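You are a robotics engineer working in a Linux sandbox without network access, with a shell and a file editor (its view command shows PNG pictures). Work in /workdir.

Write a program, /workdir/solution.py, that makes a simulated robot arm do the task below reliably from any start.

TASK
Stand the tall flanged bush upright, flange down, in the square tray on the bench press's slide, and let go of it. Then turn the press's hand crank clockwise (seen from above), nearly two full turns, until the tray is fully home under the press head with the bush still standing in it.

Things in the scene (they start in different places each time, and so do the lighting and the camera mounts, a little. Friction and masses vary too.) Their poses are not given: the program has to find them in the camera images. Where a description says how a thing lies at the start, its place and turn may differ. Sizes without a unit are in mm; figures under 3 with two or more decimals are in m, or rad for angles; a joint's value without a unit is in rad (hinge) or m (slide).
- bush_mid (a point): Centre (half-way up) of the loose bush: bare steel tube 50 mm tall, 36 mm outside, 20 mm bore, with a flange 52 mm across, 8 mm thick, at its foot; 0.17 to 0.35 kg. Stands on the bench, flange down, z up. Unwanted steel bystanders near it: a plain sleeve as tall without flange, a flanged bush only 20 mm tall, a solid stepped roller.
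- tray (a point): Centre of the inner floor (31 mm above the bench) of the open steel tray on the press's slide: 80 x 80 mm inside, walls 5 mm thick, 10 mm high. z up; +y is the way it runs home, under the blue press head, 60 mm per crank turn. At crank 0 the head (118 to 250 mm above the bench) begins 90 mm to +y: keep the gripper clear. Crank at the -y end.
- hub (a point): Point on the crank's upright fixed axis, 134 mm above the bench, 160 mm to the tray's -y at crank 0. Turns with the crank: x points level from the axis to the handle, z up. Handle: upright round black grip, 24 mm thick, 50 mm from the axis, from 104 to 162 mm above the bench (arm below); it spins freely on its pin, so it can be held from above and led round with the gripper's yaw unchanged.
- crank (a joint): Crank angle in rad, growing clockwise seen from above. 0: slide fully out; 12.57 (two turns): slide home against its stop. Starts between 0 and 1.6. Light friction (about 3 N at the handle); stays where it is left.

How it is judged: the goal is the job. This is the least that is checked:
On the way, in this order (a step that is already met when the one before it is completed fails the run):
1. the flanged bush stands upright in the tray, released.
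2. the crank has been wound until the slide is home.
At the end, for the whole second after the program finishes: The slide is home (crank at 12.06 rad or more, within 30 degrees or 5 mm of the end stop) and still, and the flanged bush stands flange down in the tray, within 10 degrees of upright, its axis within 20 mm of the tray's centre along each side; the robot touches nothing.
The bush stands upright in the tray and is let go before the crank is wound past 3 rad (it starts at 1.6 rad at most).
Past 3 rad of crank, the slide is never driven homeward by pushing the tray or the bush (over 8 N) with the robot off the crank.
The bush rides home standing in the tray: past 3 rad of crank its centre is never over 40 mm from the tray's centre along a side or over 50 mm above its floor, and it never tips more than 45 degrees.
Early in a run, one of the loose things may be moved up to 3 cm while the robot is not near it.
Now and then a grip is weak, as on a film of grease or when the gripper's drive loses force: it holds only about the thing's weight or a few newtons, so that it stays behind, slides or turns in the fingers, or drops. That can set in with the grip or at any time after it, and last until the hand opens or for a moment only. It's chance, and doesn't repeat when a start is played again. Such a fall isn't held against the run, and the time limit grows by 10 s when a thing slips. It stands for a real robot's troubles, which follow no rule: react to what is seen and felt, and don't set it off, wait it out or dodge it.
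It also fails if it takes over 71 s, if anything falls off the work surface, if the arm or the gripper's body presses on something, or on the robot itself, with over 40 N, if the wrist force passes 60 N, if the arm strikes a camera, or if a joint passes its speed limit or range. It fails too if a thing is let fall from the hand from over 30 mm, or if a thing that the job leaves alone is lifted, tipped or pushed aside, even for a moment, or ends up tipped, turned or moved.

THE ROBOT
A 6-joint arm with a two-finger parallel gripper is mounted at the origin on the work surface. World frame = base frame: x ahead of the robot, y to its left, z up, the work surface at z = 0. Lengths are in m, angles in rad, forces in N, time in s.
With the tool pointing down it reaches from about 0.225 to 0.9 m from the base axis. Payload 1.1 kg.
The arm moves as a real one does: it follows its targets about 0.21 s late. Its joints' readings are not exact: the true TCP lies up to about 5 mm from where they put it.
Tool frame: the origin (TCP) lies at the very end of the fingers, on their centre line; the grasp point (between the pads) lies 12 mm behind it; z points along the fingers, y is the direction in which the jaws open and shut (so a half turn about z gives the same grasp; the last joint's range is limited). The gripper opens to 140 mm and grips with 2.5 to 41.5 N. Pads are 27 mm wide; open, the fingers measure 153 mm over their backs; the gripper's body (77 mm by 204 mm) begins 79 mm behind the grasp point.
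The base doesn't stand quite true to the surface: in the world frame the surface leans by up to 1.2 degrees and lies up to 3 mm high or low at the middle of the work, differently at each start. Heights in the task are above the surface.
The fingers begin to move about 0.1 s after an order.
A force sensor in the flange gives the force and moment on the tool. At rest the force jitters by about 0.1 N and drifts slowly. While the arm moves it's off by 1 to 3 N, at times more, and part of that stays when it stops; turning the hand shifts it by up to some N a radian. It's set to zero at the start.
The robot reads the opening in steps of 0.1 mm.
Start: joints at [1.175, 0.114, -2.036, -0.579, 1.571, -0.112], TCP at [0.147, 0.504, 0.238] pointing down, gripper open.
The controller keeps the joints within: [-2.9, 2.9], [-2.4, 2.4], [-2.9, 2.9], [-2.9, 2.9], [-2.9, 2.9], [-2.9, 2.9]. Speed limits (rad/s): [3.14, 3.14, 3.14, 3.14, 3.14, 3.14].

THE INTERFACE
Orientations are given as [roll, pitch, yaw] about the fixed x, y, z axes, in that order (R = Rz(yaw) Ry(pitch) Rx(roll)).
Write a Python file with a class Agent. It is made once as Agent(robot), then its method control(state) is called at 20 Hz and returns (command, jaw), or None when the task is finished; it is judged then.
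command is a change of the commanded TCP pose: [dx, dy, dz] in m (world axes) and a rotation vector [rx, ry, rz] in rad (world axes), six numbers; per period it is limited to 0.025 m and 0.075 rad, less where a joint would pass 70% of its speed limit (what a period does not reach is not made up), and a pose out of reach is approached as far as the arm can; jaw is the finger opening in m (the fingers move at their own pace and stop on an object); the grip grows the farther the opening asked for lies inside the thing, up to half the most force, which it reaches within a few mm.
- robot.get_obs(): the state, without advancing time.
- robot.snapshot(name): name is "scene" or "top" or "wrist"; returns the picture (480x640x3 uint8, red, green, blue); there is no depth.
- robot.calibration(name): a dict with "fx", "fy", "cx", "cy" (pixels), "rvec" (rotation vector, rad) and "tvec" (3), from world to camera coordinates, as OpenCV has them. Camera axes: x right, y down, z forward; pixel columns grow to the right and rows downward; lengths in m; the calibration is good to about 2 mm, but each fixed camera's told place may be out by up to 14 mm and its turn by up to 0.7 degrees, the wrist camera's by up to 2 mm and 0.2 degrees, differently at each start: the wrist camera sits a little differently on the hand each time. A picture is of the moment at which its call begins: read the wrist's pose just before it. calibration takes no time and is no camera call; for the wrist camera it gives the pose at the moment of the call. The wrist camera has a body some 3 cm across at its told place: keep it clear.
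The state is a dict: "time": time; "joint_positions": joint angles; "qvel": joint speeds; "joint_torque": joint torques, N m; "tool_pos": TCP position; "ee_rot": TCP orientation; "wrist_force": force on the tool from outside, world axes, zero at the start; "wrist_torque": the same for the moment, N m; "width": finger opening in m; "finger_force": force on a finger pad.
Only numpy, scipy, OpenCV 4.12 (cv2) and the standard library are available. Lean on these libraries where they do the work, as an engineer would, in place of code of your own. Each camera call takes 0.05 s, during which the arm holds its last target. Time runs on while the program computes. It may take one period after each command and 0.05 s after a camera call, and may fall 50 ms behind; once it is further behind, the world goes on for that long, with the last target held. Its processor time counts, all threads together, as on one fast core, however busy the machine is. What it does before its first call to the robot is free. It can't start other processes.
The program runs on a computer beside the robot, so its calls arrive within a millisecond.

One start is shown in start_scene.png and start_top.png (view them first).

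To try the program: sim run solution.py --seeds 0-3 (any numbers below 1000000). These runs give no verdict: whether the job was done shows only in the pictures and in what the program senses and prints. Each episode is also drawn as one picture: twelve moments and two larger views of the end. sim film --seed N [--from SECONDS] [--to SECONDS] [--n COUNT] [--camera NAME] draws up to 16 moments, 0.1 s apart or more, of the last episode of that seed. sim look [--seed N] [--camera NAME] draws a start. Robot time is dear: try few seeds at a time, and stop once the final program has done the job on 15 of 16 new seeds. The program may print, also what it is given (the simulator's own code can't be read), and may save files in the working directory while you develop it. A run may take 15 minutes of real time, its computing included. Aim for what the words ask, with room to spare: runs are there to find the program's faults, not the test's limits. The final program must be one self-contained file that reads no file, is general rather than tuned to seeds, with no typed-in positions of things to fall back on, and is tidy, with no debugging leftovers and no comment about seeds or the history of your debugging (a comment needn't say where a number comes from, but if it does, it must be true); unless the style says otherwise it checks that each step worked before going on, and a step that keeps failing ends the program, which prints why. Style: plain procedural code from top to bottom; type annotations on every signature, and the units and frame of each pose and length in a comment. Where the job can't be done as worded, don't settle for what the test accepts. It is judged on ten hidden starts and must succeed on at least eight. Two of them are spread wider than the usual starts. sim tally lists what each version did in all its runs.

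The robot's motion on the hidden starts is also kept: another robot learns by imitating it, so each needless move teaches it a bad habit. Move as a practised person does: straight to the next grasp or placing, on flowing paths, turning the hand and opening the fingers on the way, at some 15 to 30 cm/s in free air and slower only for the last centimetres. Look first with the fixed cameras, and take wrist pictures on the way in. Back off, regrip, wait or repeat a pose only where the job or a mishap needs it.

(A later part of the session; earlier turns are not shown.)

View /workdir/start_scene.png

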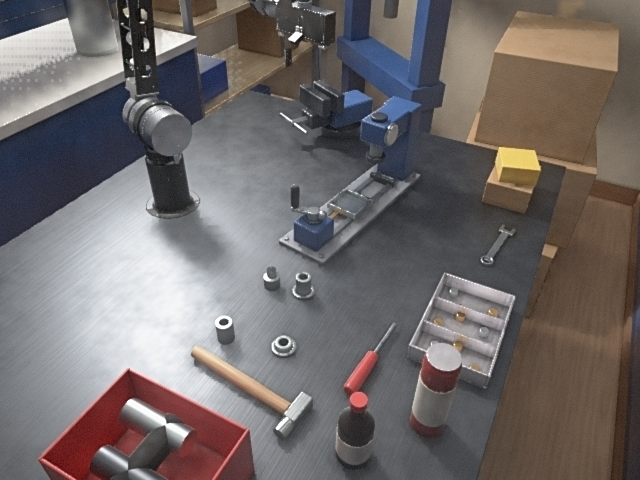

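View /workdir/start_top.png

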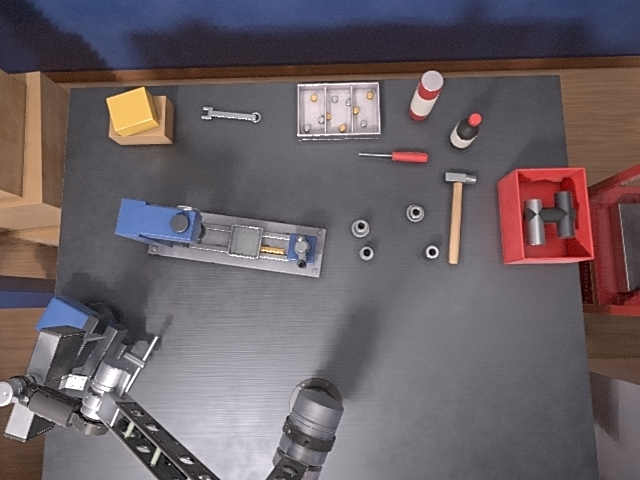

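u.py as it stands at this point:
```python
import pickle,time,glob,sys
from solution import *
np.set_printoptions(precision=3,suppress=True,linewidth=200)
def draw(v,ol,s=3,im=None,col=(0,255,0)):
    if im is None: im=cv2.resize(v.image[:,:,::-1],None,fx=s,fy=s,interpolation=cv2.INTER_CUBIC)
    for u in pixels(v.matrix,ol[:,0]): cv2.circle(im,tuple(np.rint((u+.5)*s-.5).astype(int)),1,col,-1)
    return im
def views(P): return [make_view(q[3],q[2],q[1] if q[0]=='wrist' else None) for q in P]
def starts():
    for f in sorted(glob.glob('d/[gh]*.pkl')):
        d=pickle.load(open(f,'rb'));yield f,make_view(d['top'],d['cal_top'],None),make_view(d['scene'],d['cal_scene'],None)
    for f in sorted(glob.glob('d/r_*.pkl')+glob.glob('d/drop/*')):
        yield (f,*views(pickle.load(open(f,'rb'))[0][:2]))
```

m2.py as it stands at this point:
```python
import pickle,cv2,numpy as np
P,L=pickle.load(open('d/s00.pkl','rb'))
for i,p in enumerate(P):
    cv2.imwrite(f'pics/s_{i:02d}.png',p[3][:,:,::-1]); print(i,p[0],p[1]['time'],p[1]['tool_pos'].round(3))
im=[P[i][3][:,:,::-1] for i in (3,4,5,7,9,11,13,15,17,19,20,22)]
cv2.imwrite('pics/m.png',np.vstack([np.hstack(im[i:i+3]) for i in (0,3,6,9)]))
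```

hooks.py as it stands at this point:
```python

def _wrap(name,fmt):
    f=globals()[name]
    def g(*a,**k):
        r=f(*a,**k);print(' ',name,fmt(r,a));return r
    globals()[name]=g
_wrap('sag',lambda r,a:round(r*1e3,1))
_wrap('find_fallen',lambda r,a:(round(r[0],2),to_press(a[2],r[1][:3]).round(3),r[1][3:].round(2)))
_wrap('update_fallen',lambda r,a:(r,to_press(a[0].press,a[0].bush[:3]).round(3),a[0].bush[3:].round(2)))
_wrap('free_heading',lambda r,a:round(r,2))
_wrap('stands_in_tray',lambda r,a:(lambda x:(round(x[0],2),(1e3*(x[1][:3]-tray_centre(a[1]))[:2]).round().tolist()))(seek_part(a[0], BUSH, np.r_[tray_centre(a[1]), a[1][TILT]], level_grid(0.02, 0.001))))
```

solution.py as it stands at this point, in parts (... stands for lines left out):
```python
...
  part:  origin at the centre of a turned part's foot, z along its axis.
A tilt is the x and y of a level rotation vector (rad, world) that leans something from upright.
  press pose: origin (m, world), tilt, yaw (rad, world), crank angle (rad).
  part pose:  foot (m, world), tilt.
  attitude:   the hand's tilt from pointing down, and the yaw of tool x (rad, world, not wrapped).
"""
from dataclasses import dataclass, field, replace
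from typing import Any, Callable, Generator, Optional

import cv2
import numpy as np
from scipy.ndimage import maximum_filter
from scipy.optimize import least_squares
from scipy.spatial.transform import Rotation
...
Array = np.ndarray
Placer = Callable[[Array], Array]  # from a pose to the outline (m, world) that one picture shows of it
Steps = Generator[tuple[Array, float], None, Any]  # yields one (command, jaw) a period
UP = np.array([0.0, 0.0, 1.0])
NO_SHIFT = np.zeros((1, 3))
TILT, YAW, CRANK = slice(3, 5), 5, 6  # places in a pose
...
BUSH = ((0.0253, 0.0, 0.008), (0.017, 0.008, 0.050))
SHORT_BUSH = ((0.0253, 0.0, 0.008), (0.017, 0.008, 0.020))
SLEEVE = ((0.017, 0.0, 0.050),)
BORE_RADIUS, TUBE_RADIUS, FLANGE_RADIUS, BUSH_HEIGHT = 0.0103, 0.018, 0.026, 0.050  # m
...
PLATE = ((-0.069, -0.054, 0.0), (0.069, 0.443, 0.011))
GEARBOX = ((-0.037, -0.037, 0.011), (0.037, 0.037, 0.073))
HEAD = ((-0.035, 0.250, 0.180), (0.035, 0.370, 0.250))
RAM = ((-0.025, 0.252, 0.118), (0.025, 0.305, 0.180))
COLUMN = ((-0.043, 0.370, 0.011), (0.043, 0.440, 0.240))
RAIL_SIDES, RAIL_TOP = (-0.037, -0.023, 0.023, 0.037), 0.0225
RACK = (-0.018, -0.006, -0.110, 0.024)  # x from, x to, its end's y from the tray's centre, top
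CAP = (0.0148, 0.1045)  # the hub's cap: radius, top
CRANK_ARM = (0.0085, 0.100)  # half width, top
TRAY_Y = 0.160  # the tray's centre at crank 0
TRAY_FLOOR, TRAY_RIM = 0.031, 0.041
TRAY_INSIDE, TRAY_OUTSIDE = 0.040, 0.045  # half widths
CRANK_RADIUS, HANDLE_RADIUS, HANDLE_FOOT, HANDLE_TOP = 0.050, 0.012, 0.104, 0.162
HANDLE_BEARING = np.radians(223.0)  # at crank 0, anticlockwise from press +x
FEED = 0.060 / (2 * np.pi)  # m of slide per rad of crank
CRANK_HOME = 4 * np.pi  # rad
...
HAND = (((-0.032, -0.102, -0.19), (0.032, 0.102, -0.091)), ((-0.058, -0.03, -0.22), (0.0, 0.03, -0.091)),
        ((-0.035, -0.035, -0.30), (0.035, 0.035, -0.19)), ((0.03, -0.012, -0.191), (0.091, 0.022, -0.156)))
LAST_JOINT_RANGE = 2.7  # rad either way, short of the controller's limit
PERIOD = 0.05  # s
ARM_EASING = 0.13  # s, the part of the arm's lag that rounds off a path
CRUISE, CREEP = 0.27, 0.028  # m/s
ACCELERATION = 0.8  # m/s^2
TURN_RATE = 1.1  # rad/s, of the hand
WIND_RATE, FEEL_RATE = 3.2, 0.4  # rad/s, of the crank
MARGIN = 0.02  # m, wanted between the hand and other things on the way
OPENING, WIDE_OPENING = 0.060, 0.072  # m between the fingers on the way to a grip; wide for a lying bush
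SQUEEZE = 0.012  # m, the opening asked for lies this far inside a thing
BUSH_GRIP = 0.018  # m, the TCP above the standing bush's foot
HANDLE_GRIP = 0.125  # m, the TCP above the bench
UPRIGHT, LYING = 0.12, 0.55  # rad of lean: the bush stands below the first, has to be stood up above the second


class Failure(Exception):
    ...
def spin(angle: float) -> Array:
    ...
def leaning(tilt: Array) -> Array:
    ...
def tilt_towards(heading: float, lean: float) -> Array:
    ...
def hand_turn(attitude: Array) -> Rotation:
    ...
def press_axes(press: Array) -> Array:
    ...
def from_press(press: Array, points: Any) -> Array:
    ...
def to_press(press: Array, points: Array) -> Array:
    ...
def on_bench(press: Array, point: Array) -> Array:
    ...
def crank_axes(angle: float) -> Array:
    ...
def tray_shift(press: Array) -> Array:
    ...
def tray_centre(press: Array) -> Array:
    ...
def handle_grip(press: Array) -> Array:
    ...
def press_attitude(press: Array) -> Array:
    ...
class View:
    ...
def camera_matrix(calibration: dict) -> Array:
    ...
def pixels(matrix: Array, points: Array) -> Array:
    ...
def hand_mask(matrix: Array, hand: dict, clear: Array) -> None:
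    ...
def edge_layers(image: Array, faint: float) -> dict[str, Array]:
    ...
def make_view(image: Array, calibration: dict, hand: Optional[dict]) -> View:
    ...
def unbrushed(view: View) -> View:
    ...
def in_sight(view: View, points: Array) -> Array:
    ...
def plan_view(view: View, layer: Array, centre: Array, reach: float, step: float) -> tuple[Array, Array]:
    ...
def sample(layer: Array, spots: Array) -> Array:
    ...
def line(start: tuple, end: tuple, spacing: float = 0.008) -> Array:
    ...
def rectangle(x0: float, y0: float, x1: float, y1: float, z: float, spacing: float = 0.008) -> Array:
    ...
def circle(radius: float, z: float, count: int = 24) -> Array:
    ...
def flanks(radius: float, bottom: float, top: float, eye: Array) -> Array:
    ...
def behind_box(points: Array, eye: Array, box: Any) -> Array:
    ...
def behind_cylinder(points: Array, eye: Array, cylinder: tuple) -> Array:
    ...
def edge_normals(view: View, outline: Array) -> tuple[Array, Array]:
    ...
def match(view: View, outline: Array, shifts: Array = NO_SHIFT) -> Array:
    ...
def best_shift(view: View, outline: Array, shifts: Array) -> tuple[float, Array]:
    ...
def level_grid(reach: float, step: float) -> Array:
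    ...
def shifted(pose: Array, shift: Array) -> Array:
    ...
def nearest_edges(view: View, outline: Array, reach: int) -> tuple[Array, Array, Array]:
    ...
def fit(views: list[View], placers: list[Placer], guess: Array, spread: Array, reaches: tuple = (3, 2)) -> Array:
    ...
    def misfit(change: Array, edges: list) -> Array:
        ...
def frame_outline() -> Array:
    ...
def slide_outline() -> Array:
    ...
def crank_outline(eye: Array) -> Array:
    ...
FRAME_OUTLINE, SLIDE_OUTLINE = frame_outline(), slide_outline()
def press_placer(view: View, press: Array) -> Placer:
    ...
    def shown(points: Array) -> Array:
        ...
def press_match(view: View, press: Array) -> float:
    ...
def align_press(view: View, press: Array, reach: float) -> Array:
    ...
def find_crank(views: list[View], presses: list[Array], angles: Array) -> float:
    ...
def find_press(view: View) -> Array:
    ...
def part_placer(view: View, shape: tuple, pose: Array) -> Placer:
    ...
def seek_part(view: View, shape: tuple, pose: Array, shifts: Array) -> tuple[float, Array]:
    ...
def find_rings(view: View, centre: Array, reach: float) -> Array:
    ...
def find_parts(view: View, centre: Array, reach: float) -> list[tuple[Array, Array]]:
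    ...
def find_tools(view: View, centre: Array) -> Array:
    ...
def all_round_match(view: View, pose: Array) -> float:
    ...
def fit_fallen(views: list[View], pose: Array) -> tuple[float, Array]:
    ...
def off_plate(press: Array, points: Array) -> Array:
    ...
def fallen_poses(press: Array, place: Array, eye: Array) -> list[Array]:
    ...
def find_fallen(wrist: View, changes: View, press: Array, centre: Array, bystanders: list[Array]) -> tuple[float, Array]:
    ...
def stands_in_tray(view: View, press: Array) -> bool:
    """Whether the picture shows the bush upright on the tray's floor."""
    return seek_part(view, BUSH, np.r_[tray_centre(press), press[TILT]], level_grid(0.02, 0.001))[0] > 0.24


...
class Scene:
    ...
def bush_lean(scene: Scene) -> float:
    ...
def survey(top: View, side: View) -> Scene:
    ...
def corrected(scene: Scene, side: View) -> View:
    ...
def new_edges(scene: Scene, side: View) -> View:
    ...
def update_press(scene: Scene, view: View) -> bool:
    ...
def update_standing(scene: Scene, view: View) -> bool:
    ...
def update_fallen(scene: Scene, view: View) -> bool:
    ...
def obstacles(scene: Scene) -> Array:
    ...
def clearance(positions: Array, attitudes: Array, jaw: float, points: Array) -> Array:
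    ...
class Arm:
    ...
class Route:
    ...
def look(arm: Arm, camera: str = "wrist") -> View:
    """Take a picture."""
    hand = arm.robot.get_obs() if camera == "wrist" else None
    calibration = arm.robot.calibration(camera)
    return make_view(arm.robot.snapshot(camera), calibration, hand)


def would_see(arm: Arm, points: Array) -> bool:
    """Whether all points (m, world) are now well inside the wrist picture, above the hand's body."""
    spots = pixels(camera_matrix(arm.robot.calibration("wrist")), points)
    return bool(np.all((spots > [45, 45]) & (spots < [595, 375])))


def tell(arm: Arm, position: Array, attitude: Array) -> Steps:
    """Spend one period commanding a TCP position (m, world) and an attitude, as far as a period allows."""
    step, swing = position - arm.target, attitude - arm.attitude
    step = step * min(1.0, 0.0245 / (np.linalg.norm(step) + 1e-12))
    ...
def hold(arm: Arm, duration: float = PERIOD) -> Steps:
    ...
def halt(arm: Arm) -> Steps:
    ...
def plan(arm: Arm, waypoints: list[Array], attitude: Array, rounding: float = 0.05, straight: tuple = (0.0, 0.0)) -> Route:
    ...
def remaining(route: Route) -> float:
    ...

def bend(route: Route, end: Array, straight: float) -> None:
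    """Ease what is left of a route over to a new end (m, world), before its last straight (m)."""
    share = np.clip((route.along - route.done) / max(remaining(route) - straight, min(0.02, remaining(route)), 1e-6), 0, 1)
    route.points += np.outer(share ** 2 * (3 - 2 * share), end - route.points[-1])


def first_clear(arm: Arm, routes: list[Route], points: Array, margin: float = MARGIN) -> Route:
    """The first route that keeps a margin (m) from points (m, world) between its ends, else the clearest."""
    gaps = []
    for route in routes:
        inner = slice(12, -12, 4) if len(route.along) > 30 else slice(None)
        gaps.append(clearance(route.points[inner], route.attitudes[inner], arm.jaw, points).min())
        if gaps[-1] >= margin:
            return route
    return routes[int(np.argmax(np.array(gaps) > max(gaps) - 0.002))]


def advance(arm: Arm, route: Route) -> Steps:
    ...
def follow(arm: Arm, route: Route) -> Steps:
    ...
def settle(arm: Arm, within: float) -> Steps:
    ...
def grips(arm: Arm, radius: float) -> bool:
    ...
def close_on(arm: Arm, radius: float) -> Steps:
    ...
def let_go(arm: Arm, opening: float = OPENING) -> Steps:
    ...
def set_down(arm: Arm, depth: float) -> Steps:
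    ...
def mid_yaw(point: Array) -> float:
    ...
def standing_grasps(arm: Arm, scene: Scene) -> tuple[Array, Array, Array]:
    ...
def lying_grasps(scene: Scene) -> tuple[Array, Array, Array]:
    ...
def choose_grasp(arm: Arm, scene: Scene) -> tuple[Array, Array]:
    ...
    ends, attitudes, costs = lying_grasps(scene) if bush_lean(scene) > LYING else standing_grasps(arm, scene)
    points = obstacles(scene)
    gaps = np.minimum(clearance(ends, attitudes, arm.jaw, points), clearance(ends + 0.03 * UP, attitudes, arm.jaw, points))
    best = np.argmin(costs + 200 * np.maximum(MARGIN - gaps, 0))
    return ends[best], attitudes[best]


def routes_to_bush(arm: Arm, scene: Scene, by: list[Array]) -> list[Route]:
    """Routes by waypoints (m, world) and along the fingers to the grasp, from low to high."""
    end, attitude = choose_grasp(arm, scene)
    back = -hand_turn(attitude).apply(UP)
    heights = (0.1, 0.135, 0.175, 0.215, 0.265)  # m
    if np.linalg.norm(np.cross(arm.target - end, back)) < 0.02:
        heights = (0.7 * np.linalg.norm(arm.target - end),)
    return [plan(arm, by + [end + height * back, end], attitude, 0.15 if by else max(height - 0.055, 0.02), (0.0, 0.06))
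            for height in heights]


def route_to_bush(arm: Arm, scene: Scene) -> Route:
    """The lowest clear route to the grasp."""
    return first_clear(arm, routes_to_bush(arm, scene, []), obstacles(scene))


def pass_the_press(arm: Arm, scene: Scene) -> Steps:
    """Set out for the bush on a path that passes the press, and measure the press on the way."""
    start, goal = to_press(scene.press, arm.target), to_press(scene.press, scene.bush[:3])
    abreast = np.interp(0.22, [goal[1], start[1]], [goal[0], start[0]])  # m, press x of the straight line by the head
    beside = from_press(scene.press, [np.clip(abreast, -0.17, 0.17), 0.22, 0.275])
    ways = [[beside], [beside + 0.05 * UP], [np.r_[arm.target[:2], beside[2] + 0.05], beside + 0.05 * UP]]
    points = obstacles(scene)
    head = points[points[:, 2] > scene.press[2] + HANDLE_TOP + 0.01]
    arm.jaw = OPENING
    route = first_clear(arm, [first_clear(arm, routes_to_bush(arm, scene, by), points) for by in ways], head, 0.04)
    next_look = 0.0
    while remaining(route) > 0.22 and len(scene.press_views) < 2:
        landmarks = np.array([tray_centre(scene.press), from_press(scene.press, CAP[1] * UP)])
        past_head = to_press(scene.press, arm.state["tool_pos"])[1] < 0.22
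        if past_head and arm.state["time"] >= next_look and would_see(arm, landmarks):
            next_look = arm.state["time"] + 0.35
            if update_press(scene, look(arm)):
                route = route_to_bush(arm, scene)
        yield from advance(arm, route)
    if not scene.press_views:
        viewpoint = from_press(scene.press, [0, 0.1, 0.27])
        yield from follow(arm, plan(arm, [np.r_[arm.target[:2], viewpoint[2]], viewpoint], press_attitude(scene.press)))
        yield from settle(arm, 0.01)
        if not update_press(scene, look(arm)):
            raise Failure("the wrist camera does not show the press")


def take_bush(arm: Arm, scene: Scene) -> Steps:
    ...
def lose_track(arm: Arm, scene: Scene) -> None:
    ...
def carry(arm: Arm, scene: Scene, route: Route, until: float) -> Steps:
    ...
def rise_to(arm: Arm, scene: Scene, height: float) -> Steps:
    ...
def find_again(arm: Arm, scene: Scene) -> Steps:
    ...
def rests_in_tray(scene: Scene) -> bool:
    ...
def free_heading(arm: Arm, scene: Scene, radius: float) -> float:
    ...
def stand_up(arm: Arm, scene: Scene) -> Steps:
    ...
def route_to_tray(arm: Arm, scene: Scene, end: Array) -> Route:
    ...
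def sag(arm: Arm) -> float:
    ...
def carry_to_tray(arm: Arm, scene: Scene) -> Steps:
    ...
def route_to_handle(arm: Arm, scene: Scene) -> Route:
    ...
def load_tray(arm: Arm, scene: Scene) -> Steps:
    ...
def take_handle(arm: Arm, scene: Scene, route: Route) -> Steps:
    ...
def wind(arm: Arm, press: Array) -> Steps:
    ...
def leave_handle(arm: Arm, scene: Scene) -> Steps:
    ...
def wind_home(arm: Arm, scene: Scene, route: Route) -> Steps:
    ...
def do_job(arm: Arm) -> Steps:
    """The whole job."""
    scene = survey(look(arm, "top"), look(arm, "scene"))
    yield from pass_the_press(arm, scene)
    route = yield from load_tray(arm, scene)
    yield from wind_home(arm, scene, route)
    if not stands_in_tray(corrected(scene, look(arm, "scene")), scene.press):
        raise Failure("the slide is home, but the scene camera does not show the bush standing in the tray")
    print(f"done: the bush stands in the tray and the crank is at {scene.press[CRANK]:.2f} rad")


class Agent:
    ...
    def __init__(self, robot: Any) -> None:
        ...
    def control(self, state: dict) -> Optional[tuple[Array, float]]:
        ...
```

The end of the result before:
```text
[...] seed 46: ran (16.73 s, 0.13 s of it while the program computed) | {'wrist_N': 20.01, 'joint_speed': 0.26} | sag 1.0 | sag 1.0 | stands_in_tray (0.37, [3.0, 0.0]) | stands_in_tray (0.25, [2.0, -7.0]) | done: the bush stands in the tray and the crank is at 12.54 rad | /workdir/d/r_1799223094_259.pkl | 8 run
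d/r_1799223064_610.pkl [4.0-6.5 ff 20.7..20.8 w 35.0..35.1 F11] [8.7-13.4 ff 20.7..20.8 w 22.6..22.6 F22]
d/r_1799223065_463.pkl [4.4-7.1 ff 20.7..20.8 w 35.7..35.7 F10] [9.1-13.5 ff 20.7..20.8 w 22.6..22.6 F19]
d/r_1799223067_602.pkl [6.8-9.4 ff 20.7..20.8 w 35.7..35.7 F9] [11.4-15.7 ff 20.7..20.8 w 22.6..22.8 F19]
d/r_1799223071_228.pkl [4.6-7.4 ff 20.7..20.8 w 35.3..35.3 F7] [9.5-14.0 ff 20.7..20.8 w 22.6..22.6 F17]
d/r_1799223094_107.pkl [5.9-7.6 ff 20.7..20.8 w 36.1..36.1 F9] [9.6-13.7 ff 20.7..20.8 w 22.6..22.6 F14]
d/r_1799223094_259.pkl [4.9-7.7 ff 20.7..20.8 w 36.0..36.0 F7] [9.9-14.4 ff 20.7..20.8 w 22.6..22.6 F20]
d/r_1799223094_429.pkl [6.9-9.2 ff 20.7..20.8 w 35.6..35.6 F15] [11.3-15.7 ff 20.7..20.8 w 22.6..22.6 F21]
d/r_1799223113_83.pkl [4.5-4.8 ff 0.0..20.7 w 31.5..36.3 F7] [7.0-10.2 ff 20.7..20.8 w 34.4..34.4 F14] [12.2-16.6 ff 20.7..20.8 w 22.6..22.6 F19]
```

```bash
cd /workdir; cat > paths.py <<'E'
from u import *
fs=sorted(glob.glob('d/r_*'))[-int(sys.argv[1]):];ims=[]
for f in fs:
    P,L=pickle.load(open(f,'rb'));top=views(P[:1])[0];p=np.array([l[0]['tool_pos'] for l in L]);t=np.array([l[0]['time'] for l in L])
    pl,first=plan_view(top,top.image[:,:,::-1].copy(),np.array([.4,.05,.02]),.48,.002)
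    for a,b in zip(p,p[1:]): cv2.line(pl,((a-first)[:2]/.002).astype(int),((b-first)[:2]/.002).astype(int),(0,int(min(255,a[2]*900)),255),2)
    for q in P:
        if q[0]=='wrist': cv2.circle(pl,((q[1]['tool_pos']-first)[:2]/.002).astype(int),4,(255,255,0),1)
    pl=np.ascontiguousarray(pl[::-1][:480,:480]);g=np.full((160,480,3),30,np.uint8);v=np.linalg.norm(np.diff(p,axis=0),axis=1)/np.maximum(np.diff(t),1e-3);T=max(16,t[-1])
    cv2.polylines(g,[np.c_[t/T*480,158-p[:,2]*500].astype(np.int32)],0,(0,200,255));cv2.polylines(g,[np.c_[t[1:]/T*480,158-v*500].astype(np.int32)],0,(0,255,0));cv2.putText(g,f[-12:],(330,15),0,.5,(255,255,255))
    ims.append(np.vstack([pl,g]))
while len(ims)%4: ims.append(ims[0]*0)
cv2.imwrite('pics/paths.png',np.vstack([np.hstack(ims[i:i+4]) for i in range(0,len(ims),4)]))
E
python3 paths.py 8
cat > ends.py <<'E'
from u import *
ims=[]
for f in sorted(glob.glob('d/r_*'))[-int(sys.argv[1]):]:
    P,L=pickle.load(open(f,'rb'));V=views(P[:2]+[P[-2]]);s=survey(V[0],V[1]);p=s.side_press.copy();p[6]=CRANK_HOME;v=V[2]
    pose=np.r_[tray_centre(p),0,0];ch=replace(v,grain=v.grain*np.clip(2*np.linalg.norm(v.grain-V[1].grain,axis=2,keepdims=True)-.4,0,1))
    print(f,[round(seek_part(x,BUSH,pose,level_grid(.02,.001))[0],2) for x in (v,unbrushed(v),replace(v,**edge_layers(v.image,4.)),V[1],replace(V[1],**edge_layers(V[1].image,4.)))])
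    c=pixels(v.matrix,pose[:3]).astype(int);im=cv2.resize(v.image[max(c[1]-50,0):c[1]+30,c[0]-40:c[0]+40,::-1],(400,400),interpolation=2)
    ims.append(im)
while len(ims)%4: ims.append(ims[0]*0)
cv2.imwrite('pics/m.png',np.vstack([np.hstack(ims[i:i+4]) for i in range(0,len(ims),4)]))
E
python3 ends.py 8
```

View /workdir/pics/paths.png

View /workdir/pics/m.png

```text
d/r_1799223064_610.pkl [0.25, 0.15, 0.35, 0.05, 0.08]
d/r_1799223065_463.pkl [0.25, 0.21, 0.34, 0.07, 0.12]
d/r_1799223067_602.pkl [0.25, 0.24, 0.31, 0.12, 0.17]
d/r_1799223071_228.pkl [0.25, 0.15, 0.34, 0.1, 0.13]
d/r_1799223094_107.pkl [0.14, 0.11, 0.2, 0.14, 0.19]
d/r_1799223094_259.pkl [0.25, 0.19, 0.36, 0.11, 0.14]
d/r_1799223094_429.pkl [0.29, 0.11, 0.33, 0.06, 0.07]
d/r_1799223113_83.pkl [0.33, 0.2, 0.37, 0.09, 0.14]
```

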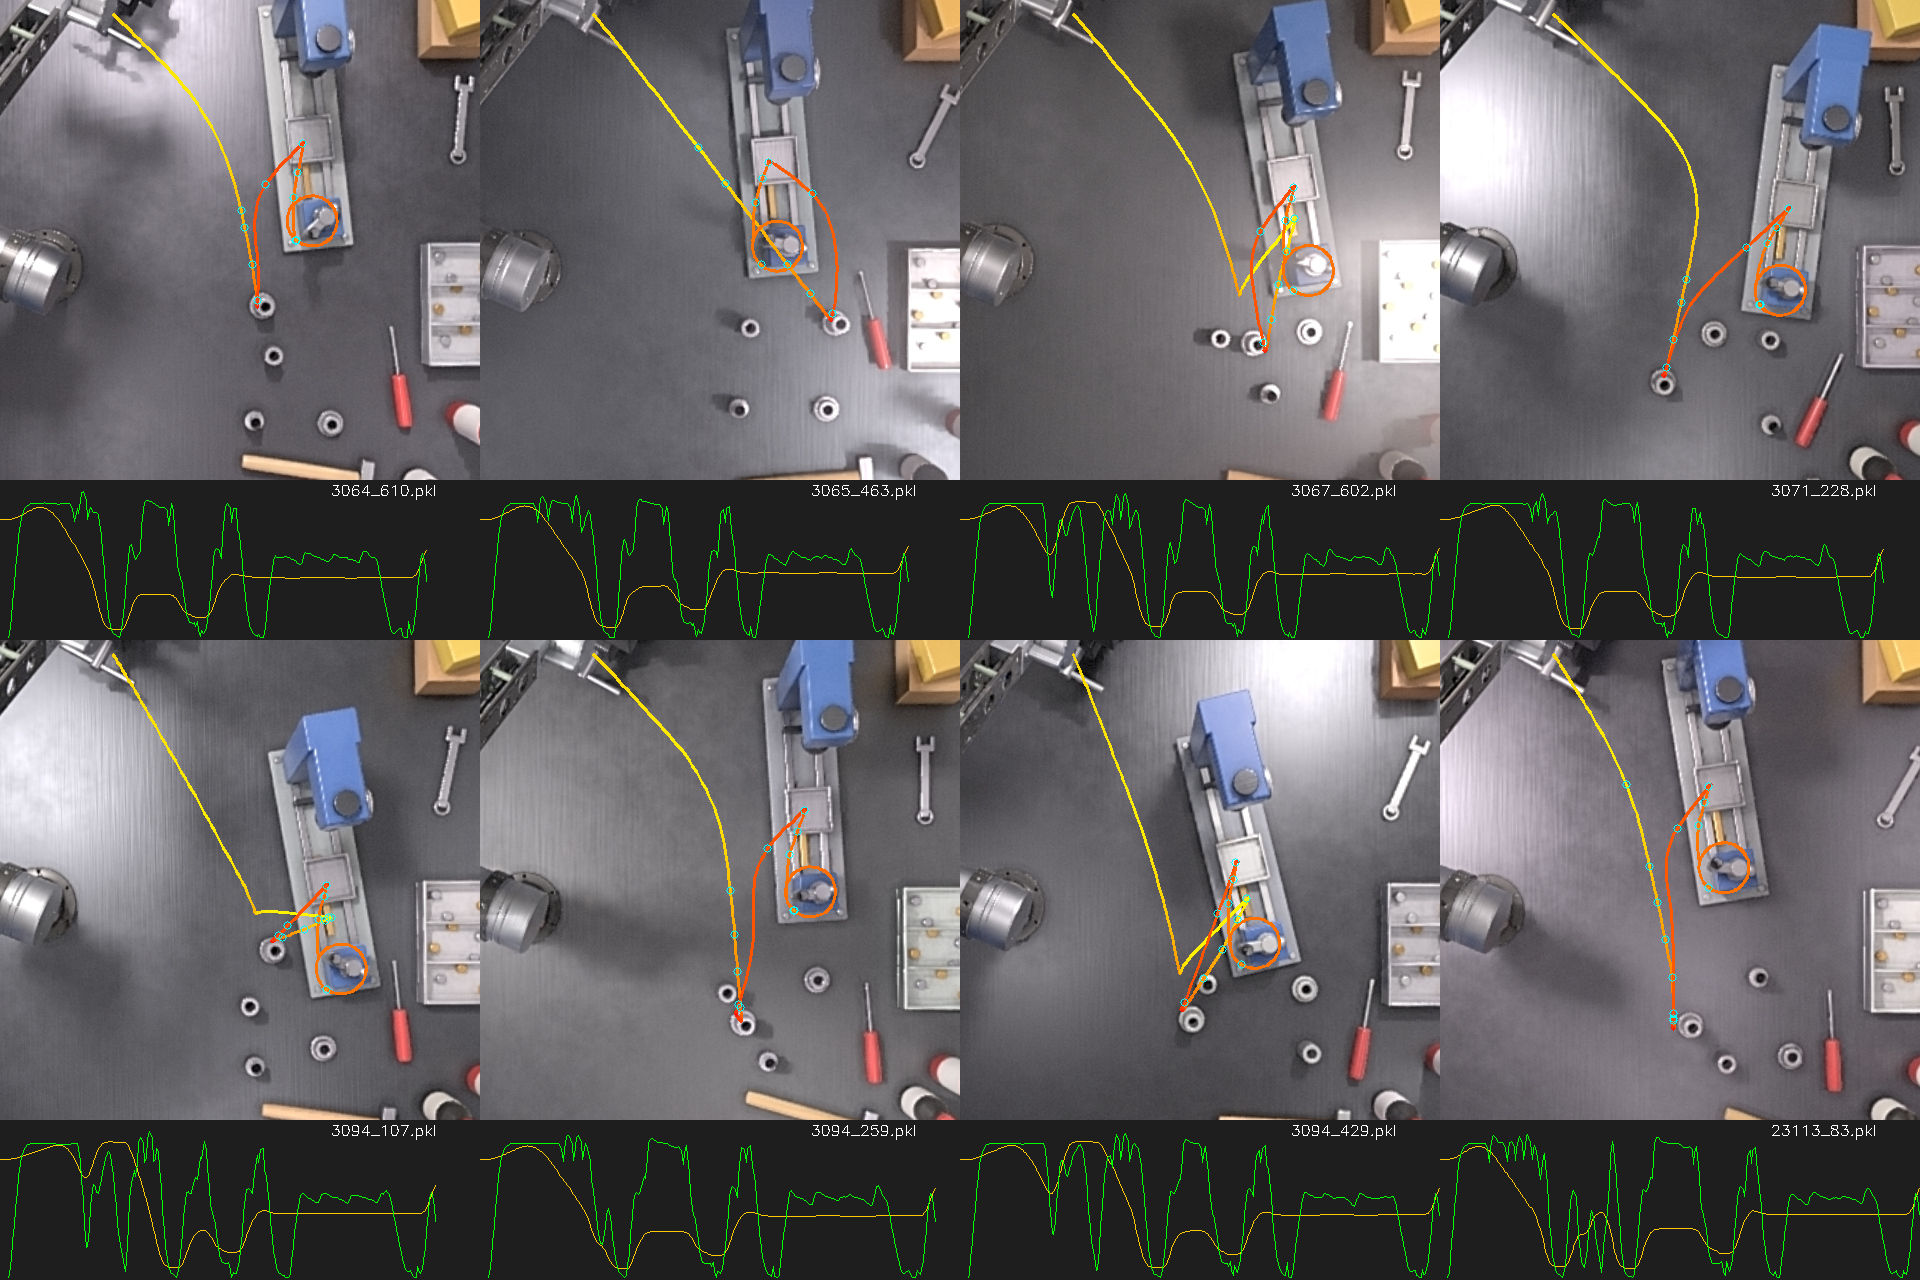

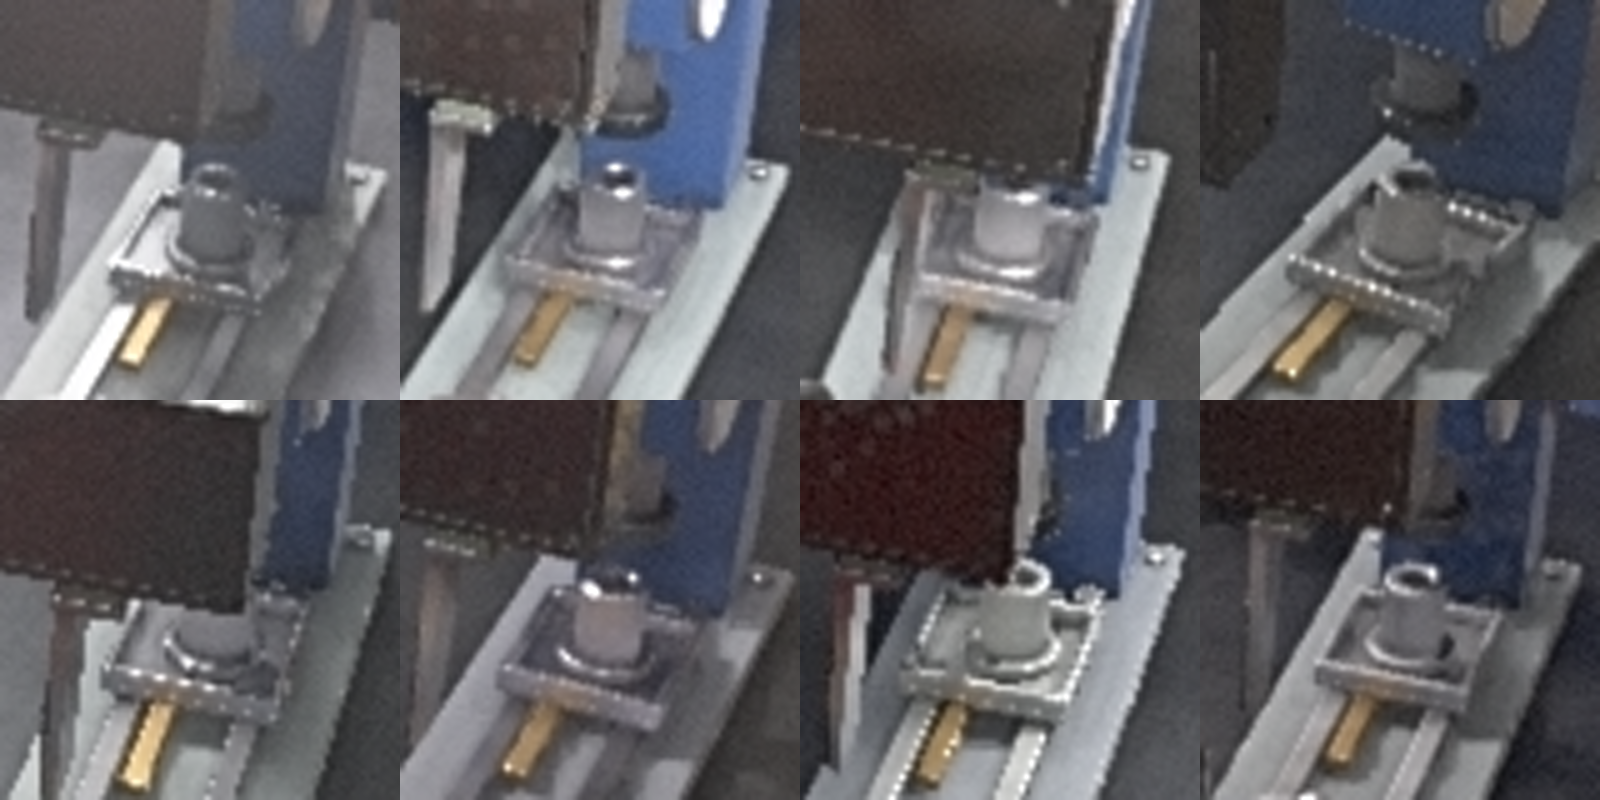

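```bash
cd /workdir; python3 - <<'E'
s=open('solution.py').read()
def rep(a,b):
    global s
    assert s.count(a)>=1,a
    s=s.replace(a,b)
rep('''def would_see(arm: Arm, points: Array) -> bool:
    """Whether all points (m, world) are now well inside the wrist picture, above the hand's body."""
    spots = pixels(camera_matrix(arm.robot.calibration("wrist")), points)
    return bool(np.all((spots > [45, 45]) & (spots < [595, 375])))
''','''def would_see(arm: Arm, points: Array) -> Array:
    """Which points (m, world) are now well inside the wrist picture, above the hand's body."""
    spots = pixels(camera_matrix(arm.robot.calibration("wrist")), points)
    return np.all((spots > [35, 35]) & (spots < [605, 375]), -1)
''')
a=s.index("def pass_the_press");b=s.index("    if not scene.press_views:\n        viewpoint")
s=s[:a]+'''def landmarks(press: Array) -> Array:
    """The tray and the hub (m, world), which a good picture of the press shows."""
    return np.array([tray_centre(press), from_press(press, CAP[1] * UP)])


def route_by_press(arm: Arm, scene: Scene) -> Route:
    """A clear route to the bush that bends towards the press just enough for the wrist camera to see it."""
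    start, goal = to_press(scene.press, arm.target), to_press(scene.press, scene.bush[:3])
    abreast = np.interp(0.22, [goal[1], start[1]], [goal[0], start[0]])  # m, press x of the straight line by the head
    points = obstacles(scene)
    head = points[points[:, 2] > scene.press[2] + HANDLE_TOP + 0.01]
    for offset in (0.19, 0.15, 0.11, 0.07):  # m beside the press
        beside = from_press(scene.press, [np.clip(abreast, -offset, offset), 0.2, 0.28])
        ways = [[beside], [beside + 0.05 * UP], [np.r_[arm.target[:2], beside[2] + 0.05], beside + 0.05 * UP]]
        route = first_clear(arm, (first_clear(arm, routes_to_bush(arm, scene, by), points) for by in ways), head, 0.04)
        in_tool = (landmarks(scene.press) - route.points[:, None]) @ hand_turn(route.attitudes).as_matrix()
        shown = would_see(arm, in_tool @ hand_turn(arm.attitude).as_matrix().T + arm.target).all(1)
        shown &= (to_press(scene.press, route.points)[:, 1] < PAST_HEAD) & (route.along < route.along[-1] - 0.22)
        if shown.mean() * route.along[-1] > 0.08:
            break
    return route


def pass_the_press(arm: Arm, scene: Scene) -> Steps:
    """Set out for the bush on a path that passes the press, and measure the press on the way."""
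    arm.jaw = OPENING
    route = route_by_press(arm, scene)
    next_look = 0.0
    while remaining(route) > (0.26 if scene.press_views else 0.14) and len(scene.press_views) < 2:
        past_head = to_press(scene.press, arm.state["tool_pos"])[1] < PAST_HEAD
        if past_head and arm.state["time"] >= next_look and would_see(arm, landmarks(scene.press)).all():
            next_look = arm.state["time"] + 0.35
            if update_press(scene, look(arm)):
                route = route_to_bush(arm, scene)
        yield from advance(arm, route)
'''+s[b:]
rep("OPENING, WIDE","PAST_HEAD = 0.21  # m, press y below which the head no longer hides the tray from the wrist camera\nOPENING, WIDE")
rep('''def first_clear(arm: Arm, routes: list[Route], points''','''def first_clear(arm: Arm, routes: Iterable[Route], points''')
rep("Generator, Optional","Generator, Iterable, Optional")
rep('''    gaps = []
    for route in routes:''','''    best, best_gap = None, -np.inf
    for route in routes:''')
rep('''        gaps.append(clearance(route.points[inner], route.attitudes[inner], arm.jaw, points).min())
        if gaps[-1] >= margin:
            return route
    return routes[int(np.argmax(np.array(gaps) > max(gaps) - 0.002))]''','''        gap = clearance(route.points[inner], route.attitudes[inner], arm.jaw, points).min()
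        if gap >= margin:
            return route
        if gap > best_gap + 0.002:
            best, best_gap = route, gap
    return best''')
rep("by: list[Array]) -> list[Route]:","by: list[Array]) -> Iterable[Route]:")
rep('''    return [plan(arm, by + [end + height * back, end], attitude, 0.15 if by else max(height - 0.055, 0.02), (0.0, 0.06))
            for height in heights]''','''    for height in heights:
        yield plan(arm, by + [end + height * back, end], attitude, 0.15 if by else max(height - 0.055, 0.02), (0.0, 0.06))''')
rep('''    return seek_part(view, BUSH, np.r_[tray_centre(press), press[TILT]], level_grid(0.02, 0.001))[0] > 0.24''','''    keen = replace(view, **edge_layers(view.image, 5.0))  # steel on steel has faint edges
    return seek_part(keen, BUSH, np.r_[tray_centre(press), press[TILT]], level_grid(0.02, 0.001))[0] > 0.26''')
rep('''    if not stands_in_tray(corrected(scene, look(arm, "scene")), scene.press):
        raise Failure("the slide is home, but the scene camera does not show the bush standing in the tray")
    print(f"done: the bush stands in the tray and the crank is at {scene.press[CRANK]:.2f} rad")
''','''    print(f"the slide is home, with the crank at {scene.press[CRANK]:.2f} rad")
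    if stands_in_tray(corrected(scene, look(arm, "scene")), scene.press):
        print("the bush is seen standing in the tray")
    else:
        print("the bush is not seen standing in the tray; the hand may hide it from the scene camera")
''')
open('solution.py','w').write(s)
E
sed -i 's/seek_part(a\[0\], BUSH/seek_part(replace(a[0],**edge_layers(a[0].image,5.)), BUSH/' hooks.py
cat > t9.py <<'E'
from u import *
import solution
d=pickle.load(open('d/g00.pkl','rb'))
class R:
    def calibration(s,n): return d['cal_wrist']
for f,top,sc in starts():
    s=survey(top,sc);st=d['st'];arm=Arm(R(),st,st['tool_pos'].copy(),st['ee_rot'][2]*UP,.06)
    t=time.process_time();r=route_by_press(arm,s);t=time.process_time()-t
    it=(landmarks(s.press)-r.points[:,None])@hand_turn(r.attitudes).as_matrix();sh=would_see(arm,it@hand_turn(arm.attitude).as_matrix().T+arm.target).all(1)&(to_press(s.press,r.points)[:,1]<.21)&(r.along<r.along[-1]-.22)
    g=clearance(r.points,r.attitudes,.06,obstacles(s));o=obstacles(s);gh=clearance(r.points,r.attitudes,.06,o[o[:,2]>.18])
    print(f[-12:],'len %.2f straight %.2f shown %.2f zmax %.3f gap %.3f end %.3f head %.3f yaw %.2f t%.2f'%(r.along[-1],np.linalg.norm(r.points[-1]-r.points[0]),sh.mean()*r.along[-1],r.points[:,2].max(),g[:-14].min(),g[-14:].min(),gh.min(),r.attitudes[-1,2]-press_attitude(s.press)[2],t), '%.2f'%press_match(sc,s.side_press))
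E
python3 t9.py
```

```text
d/g00.pkl len 0.94 straight 0.78 shown 0.26 zmax 0.267 gap 0.083 end 0.065 head 0.101 yaw 0.00 t0.02 0.55
d/g01.pkl len 0.99 straight 0.92 shown 0.39 zmax 0.267 gap 0.043 end 0.038 head 0.114 yaw 0.00 t0.01 0.52
d/g02.pkl len 0.81 straight 0.71 shown 0.28 zmax 0.266 gap 0.032 end 0.033 head 0.096 yaw -0.00 t0.01 0.48
d/g03.pkl len 0.84 straight 0.71 shown 0.28 zmax 0.266 gap 0.025 end 0.034 head 0.109 yaw 0.00 t0.01 0.59
d/g04.pkl len 0.98 straight 0.90 shown 0.32 zmax 0.269 gap 0.032 end 0.054 head 0.089 yaw 0.00 t0.01 0.61
d/g05.pkl len 0.94 straight 0.84 shown 0.16 zmax 0.267 gap 0.081 end 0.075 head 0.156 yaw -0.00 t0.01 0.40
d/g06.pkl len 0.84 straight 0.66 shown 0.10 zmax 0.269 gap 0.036 end 0.035 head 0.086 yaw 0.70 t0.02 0.48
d/g07.pkl len 0.97 straight 0.89 shown 0.20 zmax 0.268 gap 0.024 end 0.021 head 0.115 yaw 0.00 t0.01 0.54
d/g08.pkl len 0.85 straight 0.76 shown 0.11 zmax 0.266 gap 0.039 end 0.036 head 0.126 yaw 0.00 t0.01 0.61
d/g09.pkl len 1.02 straight 0.91 shown 0.16 zmax 0.268 gap 0.072 end 0.056 head 0.133 yaw 0.00 t0.02 0.48
d/g10.pkl len 0.88 straight 0.77 shown 0.33 zmax 0.267 gap 0.025 end 0.048 head 0.112 yaw 0.00 t0.01 0.55
d/g11.pkl len 0.90 straight 0.82 shown 0.32 zmax 0.267 gap 0.021 end 0.046 head 0.102 yaw 0.00 t0.01 0.60
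22747135.pkl len 0.89 straight 0.81 shown 0.17 zmax 0.266 gap 0.056 end 0.052 head 0.113 yaw 0.00 t0.01 0.46
22747147.pkl len 0.91 straight 0.81 shown 0.21 zmax 0.267 gap 0.038 end 0.033 head 0.118 yaw 0.00 t0.01 0.56
22747160.pkl len 0.86 straight 0.75 shown 0.34 zmax 0.266 gap 0.030 end 0.025 head 0.133 yaw -0.00 t0.01 0.45
22747234.pkl len 1.05 straight 0.96 shown 0.21 zmax 0.269 gap 0.032 end 0.056 head 0.116 yaw 0.00 t0.01 0.56
22750308.pkl len 0.94 straight 0.86 shown 0.28 zmax 0.268 gap 0.030 end 0.054 head 0.069 yaw 0.00 t0.01 0.62
22750329.pkl len 0.97 straight 0.87 shown 0.27 zmax 0.267 gap 0.040 end 0.037 head 0.141 yaw 0.00 t0.01 0.46
22750366.pkl len 0.96 straight 0.86 shown 0.15 zmax 0.268 gap 0.024 end 0.022 head 0.115 yaw 0.17 t0.01 0.52
22750560.pkl len 0.97 straight 0.89 shown 0.14 zmax 0.269 gap 0.032 end 0.034 head 0.119 yaw 0.00 t0.01 0.47
22753399.pkl len 0.79 straight 0.70 shown 0.17 zmax 0.265 gap 0.020 end 0.077 head 0.117 yaw -0.00 t0.01 0.44
22753631.pkl len 0.93 straight 0.85 shown 0.16 zmax 0.268 gap 0.028 end 0.034 head 0.116 yaw 0.00 t0.01 0.52
22753632.pkl len 0.82 straight 0.72 shown 0.33 zmax 0.266 gap 0.039 end 0.089 head 0.118 yaw -0.00 t0.01 0.53
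22753930.pkl len 0.97 straight 0.80 shown 0.12 zmax 0.270 gap 0.030 end 0.025 head 0.052 yaw 0.00 t0.03 0.56
22756634.pkl len 0.89 straight 0.80 shown 0.34 zmax 0.266 gap 0.034 end 0.061 head 0.109 yaw 0.00 t0.01 0.48
22756997.pkl len 0.99 straight 0.91 shown 0.34 zmax 0.266 gap 0.047 end 0.058 head 0.099 yaw 0.00 t0.01 0.49
22757015.pkl len 0.86 straight 0.75 shown 0.08 zmax 0.268 gap 0.037 end 0.054 head 0.121 yaw 0.00 t0.01 0.40
22757028.pkl len 1.02 straight 0.91 shown 0.16 zmax 0.268 gap 0.043 end 0.037 head 0.147 yaw 0.00 t0.01 0.50
22760225.pkl len 0.89 straight 0.81 shown 0.35 zmax 0.265 gap 0.020 end 0.043 head 0.121 yaw 0.00 t0.01 0.41
22760360.pkl len 1.01 straight 0.88 shown 0.08 zmax 0.269 gap 0.093 end 0.102 head 0.093 yaw 0.00 t0.02 0.59
22760534.pkl len 0.87 straight 0.73 shown 0.10 zmax 0.268 gap 0.047 end 0.058 head 0.107 yaw 0.00 t0.01 0.61
22760545.pkl len 0.78 straight 0.69 shown 0.33 zmax 0.266 gap 0.031 end 0.044 head 0.100 yaw 0.00 t0.01 0.50
22763625.pkl len 0.84 straight 0.74 shown 0.32 zmax 0.266 gap 0.027 end 0.049 head 0.105 yaw 0.00 t0.01 0.51
22763971.pkl len 0.94 straight 0.86 shown 0.29 zmax 0.268 gap 0.025 end 0.033 head 0.092 yaw 0.00 t0.01 0.48
22764001.pkl len 0.83 straight 0.75 shown 0.30 zmax 0.265 gap 0.021 end 0.029 head 0.084 yaw -0.00 t0.01 0.44
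22764229.pkl len 0.88 straight 0.78 shown 0.10 zmax 0.267 gap 0.048 end 0.042 head 0.128 yaw 0.00 t0.01 0.49
22766987.pkl len 1.12 straight 1.01 shown 0.10 zmax 0.269 gap 0.074 end 0.067 head 0.148 yaw -0.00 t0.01 0.51
22767252.pkl len 0.96 straight 0.87 shown 0.35 zmax 0.266 gap 0.039 end 0.093 head 0.113 yaw 0.00 t0.01 0.58
22767394.pkl len 0.90 straight 0.83 shown 0.21 zmax 0.265 gap 0.029 end 0.149 head 0.120 yaw 0.00 t0.01 0.54
22767601.pkl len 1.05 straight 0.97 shown 0.20 zmax 0.268 gap 0.070 end 0.057 head 0.143 yaw 0.00 t0.01 0.51
22770154.pkl len 0.86 straight 0.79 shown 0.36 zmax 0.266 gap 0.029 end 0.034 head 0.135 yaw 0.00 t0.01 0.49
22770504.pkl len 1.01 straight 0.93 shown 0.13 zmax 0.270 gap 0.098 end 0.074 head 0.136 yaw 0.00 t0.01 0.56
22770763.pkl len 0.81 straight 0.73 shown 0.33 zmax 0.265 gap 0.028 end 0.049 head 0.119 yaw 0.00 t0.01 0.58
22771042.pkl len 1.03 straight 0.93 shown 0.22 zmax 0.270 gap 0.039 end 0.057 head 0.113 yaw 0.00 t0.01 0.58
22773308.pkl len 0.90 straight 0.81 shown 0.09 zmax 0.268 gap 0.060 end 0.058 head 0.117 yaw -0.00 t0.01 0.57
22773877.pkl len 0.91 straight 0.80 shown 0.21 zmax 0.267 gap 0.026 end 0.071 head 0.114 yaw 0.00 t0.01 0.44
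22774037.pkl len 0.97 straight 0.88 shown 0.09 zmax 0.266 gap 0.048 end 0.045 head 0.150 yaw 0.00 t0.01 0.51
22774817.pkl len 0.86 straight 0.78 shown 0.14 zmax 0.266 gap 0.024 end 0.020 head 0.122 yaw 0.17 t0.01 0.38
22776555.pkl len 0.97 straight 0.88 shown 0.35 zmax 0.268 gap 0.022 end 0.020 head 0.130 yaw 1.22 t0.01 0.47
22777236.pkl len 0.92 straight 0.84 shown 0.17 zmax 0.266 gap 0.090 end 0.086 head 0.143 yaw 0.00 t0.01 0.46
22777642.pkl len 1.05 straight 0.97 shown 0.11 zmax 0.267 gap 0.035 end 0.030 head 0.147 yaw 0.00 t0.01 0.55
22778437.pkl len 1.02 straight 0.88 shown 0.22 zmax 0.267 gap 0.068 end 0.092 head 0.153 yaw 0.00 t0.01 0.47
22779995.pkl len 0.97 straight 0.88 shown 0.35 zmax 0.267 gap 0.026 end 0.068 head 0.117 yaw 0.00 t0.01 0.47
22780900.pkl len 1.08 straight 0.98 shown 0.40 zmax 0.267 gap 0.076 end 0.070 head 0.155 yaw 0.00 t0.01 0.61
22781300.pkl len 0.95 straight 0.86 shown 0.23 zmax 0.268 gap 0.033 end 0.031 head 0.118 yaw 0.00 t0.01 0.44
22781901.pkl len 0.89 straight 0.79 shown 0.09 zmax 0.268 gap 0.043 end 0.038 head 0.134 yaw 0.00 t0.01 0.52
22783425.pkl len 0.93 straight 0.85 shown 0.31 zmax 0.268 gap 0.020 end 0.031 head 0.089 yaw 0.00 t0.01 0.55
22784509.pkl len 0.86 straight 0.78 shown 0.33 zmax 0.265 gap 0.026 end 0.044 head 0.084 yaw 0.00 t0.01 0.44
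22784671.pkl len 0.85 straight 0.66 shown 0.00 zmax 0.270 gap 0.031 end 0.028 head 0.053 yaw 0.17 t0.03 0.52
22785027.pkl len 1.13 straight 0.96 shown 0.31 zmax 0.268 gap 0.025 end 0.021 head 0.147 yaw -0.00 t0.02 0.49
2284_936.pkl len 0.90 straight 0.82 shown 0.29 zmax 0.266 gap 0.038 end 0.069 head 0.068 yaw -0.00 t0.01 0.43
2285_118.pkl len 0.92 straight 0.84 shown 0.30 zmax 0.267 gap 0.022 end 0.029 head 0.090 yaw -0.00 t0.01 0.51
2286_650.pkl len 1.03 straight 0.89 shown 0.16 zmax 0.269 gap 0.027 end 0.022 head 0.138 yaw 0.00 t0.01 0.46
2286_827.pkl len 0.94 straight 0.84 shown 0.17 zmax 0.268 gap 0.027 end 0.042 head 0.119 yaw -0.00 t0.01 0.48
2299_936.pkl len 1.02 straight 0.86 shown 0.14 zmax 0.268 gap 0.067 end 0.064 head 0.130 yaw 0.00 t0.02 0.63
22301_37.pkl len 1.00 straight 0.92 shown 0.29 zmax 0.269 gap 0.029 end 0.034 head 0.074 yaw 0.00 t0.01 0.45
2301_811.pkl len 0.93 straight 0.83 shown 0.19 zmax 0.268 gap 0.029 end 0.024 head 0.114 yaw 0.00 t0.01 0.48
2302_749.pkl len 0.92 straight 0.83 shown 0.08 zmax 0.268 gap 0.088 end 0.082 head 0.139 yaw 0.00 t0.01 0.45
3064_610.pkl len 0.78 straight 0.69 shown 0.08 zmax 0.264 gap 0.056 end 0.060 head 0.126 yaw -0.00 t0.01 0.35
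3065_463.pkl len 0.90 straight 0.82 shown 0.30 zmax 0.267 gap 0.029 end 0.077 head 0.093 yaw 0.00 t0.01 0.45
3067_602.pkl len 0.88 straight 0.78 shown 0.10 zmax 0.268 gap 0.024 end 0.021 head 0.109 yaw 0.52 t0.01 0.50
3071_228.pkl len 0.97 straight 0.80 shown 0.11 zmax 0.270 gap 0.086 end 0.080 head 0.124 yaw 0.00 t0.01 0.50
3094_107.pkl len 0.89 straight 0.71 shown 0.12 zmax 0.311 gap 0.025 end 0.025 head 0.060 yaw 0.52 t0.03 0.53
3094_259.pkl len 0.93 straight 0.83 shown 0.14 zmax 0.267 gap 0.034 end 0.029 head 0.140 yaw 0.00 t0.01 0.43
3094_429.pkl len 0.90 straight 0.80 shown 0.10 zmax 0.269 gap 0.034 end 0.029 head 0.068 yaw 0.00 t0.02 0.57
23113_83.pkl len 0.90 straight 0.82 shown 0.17 zmax 0.266 gap 0.050 end 0.047 head 0.143 yaw 0.00 t0.01 0.45
```

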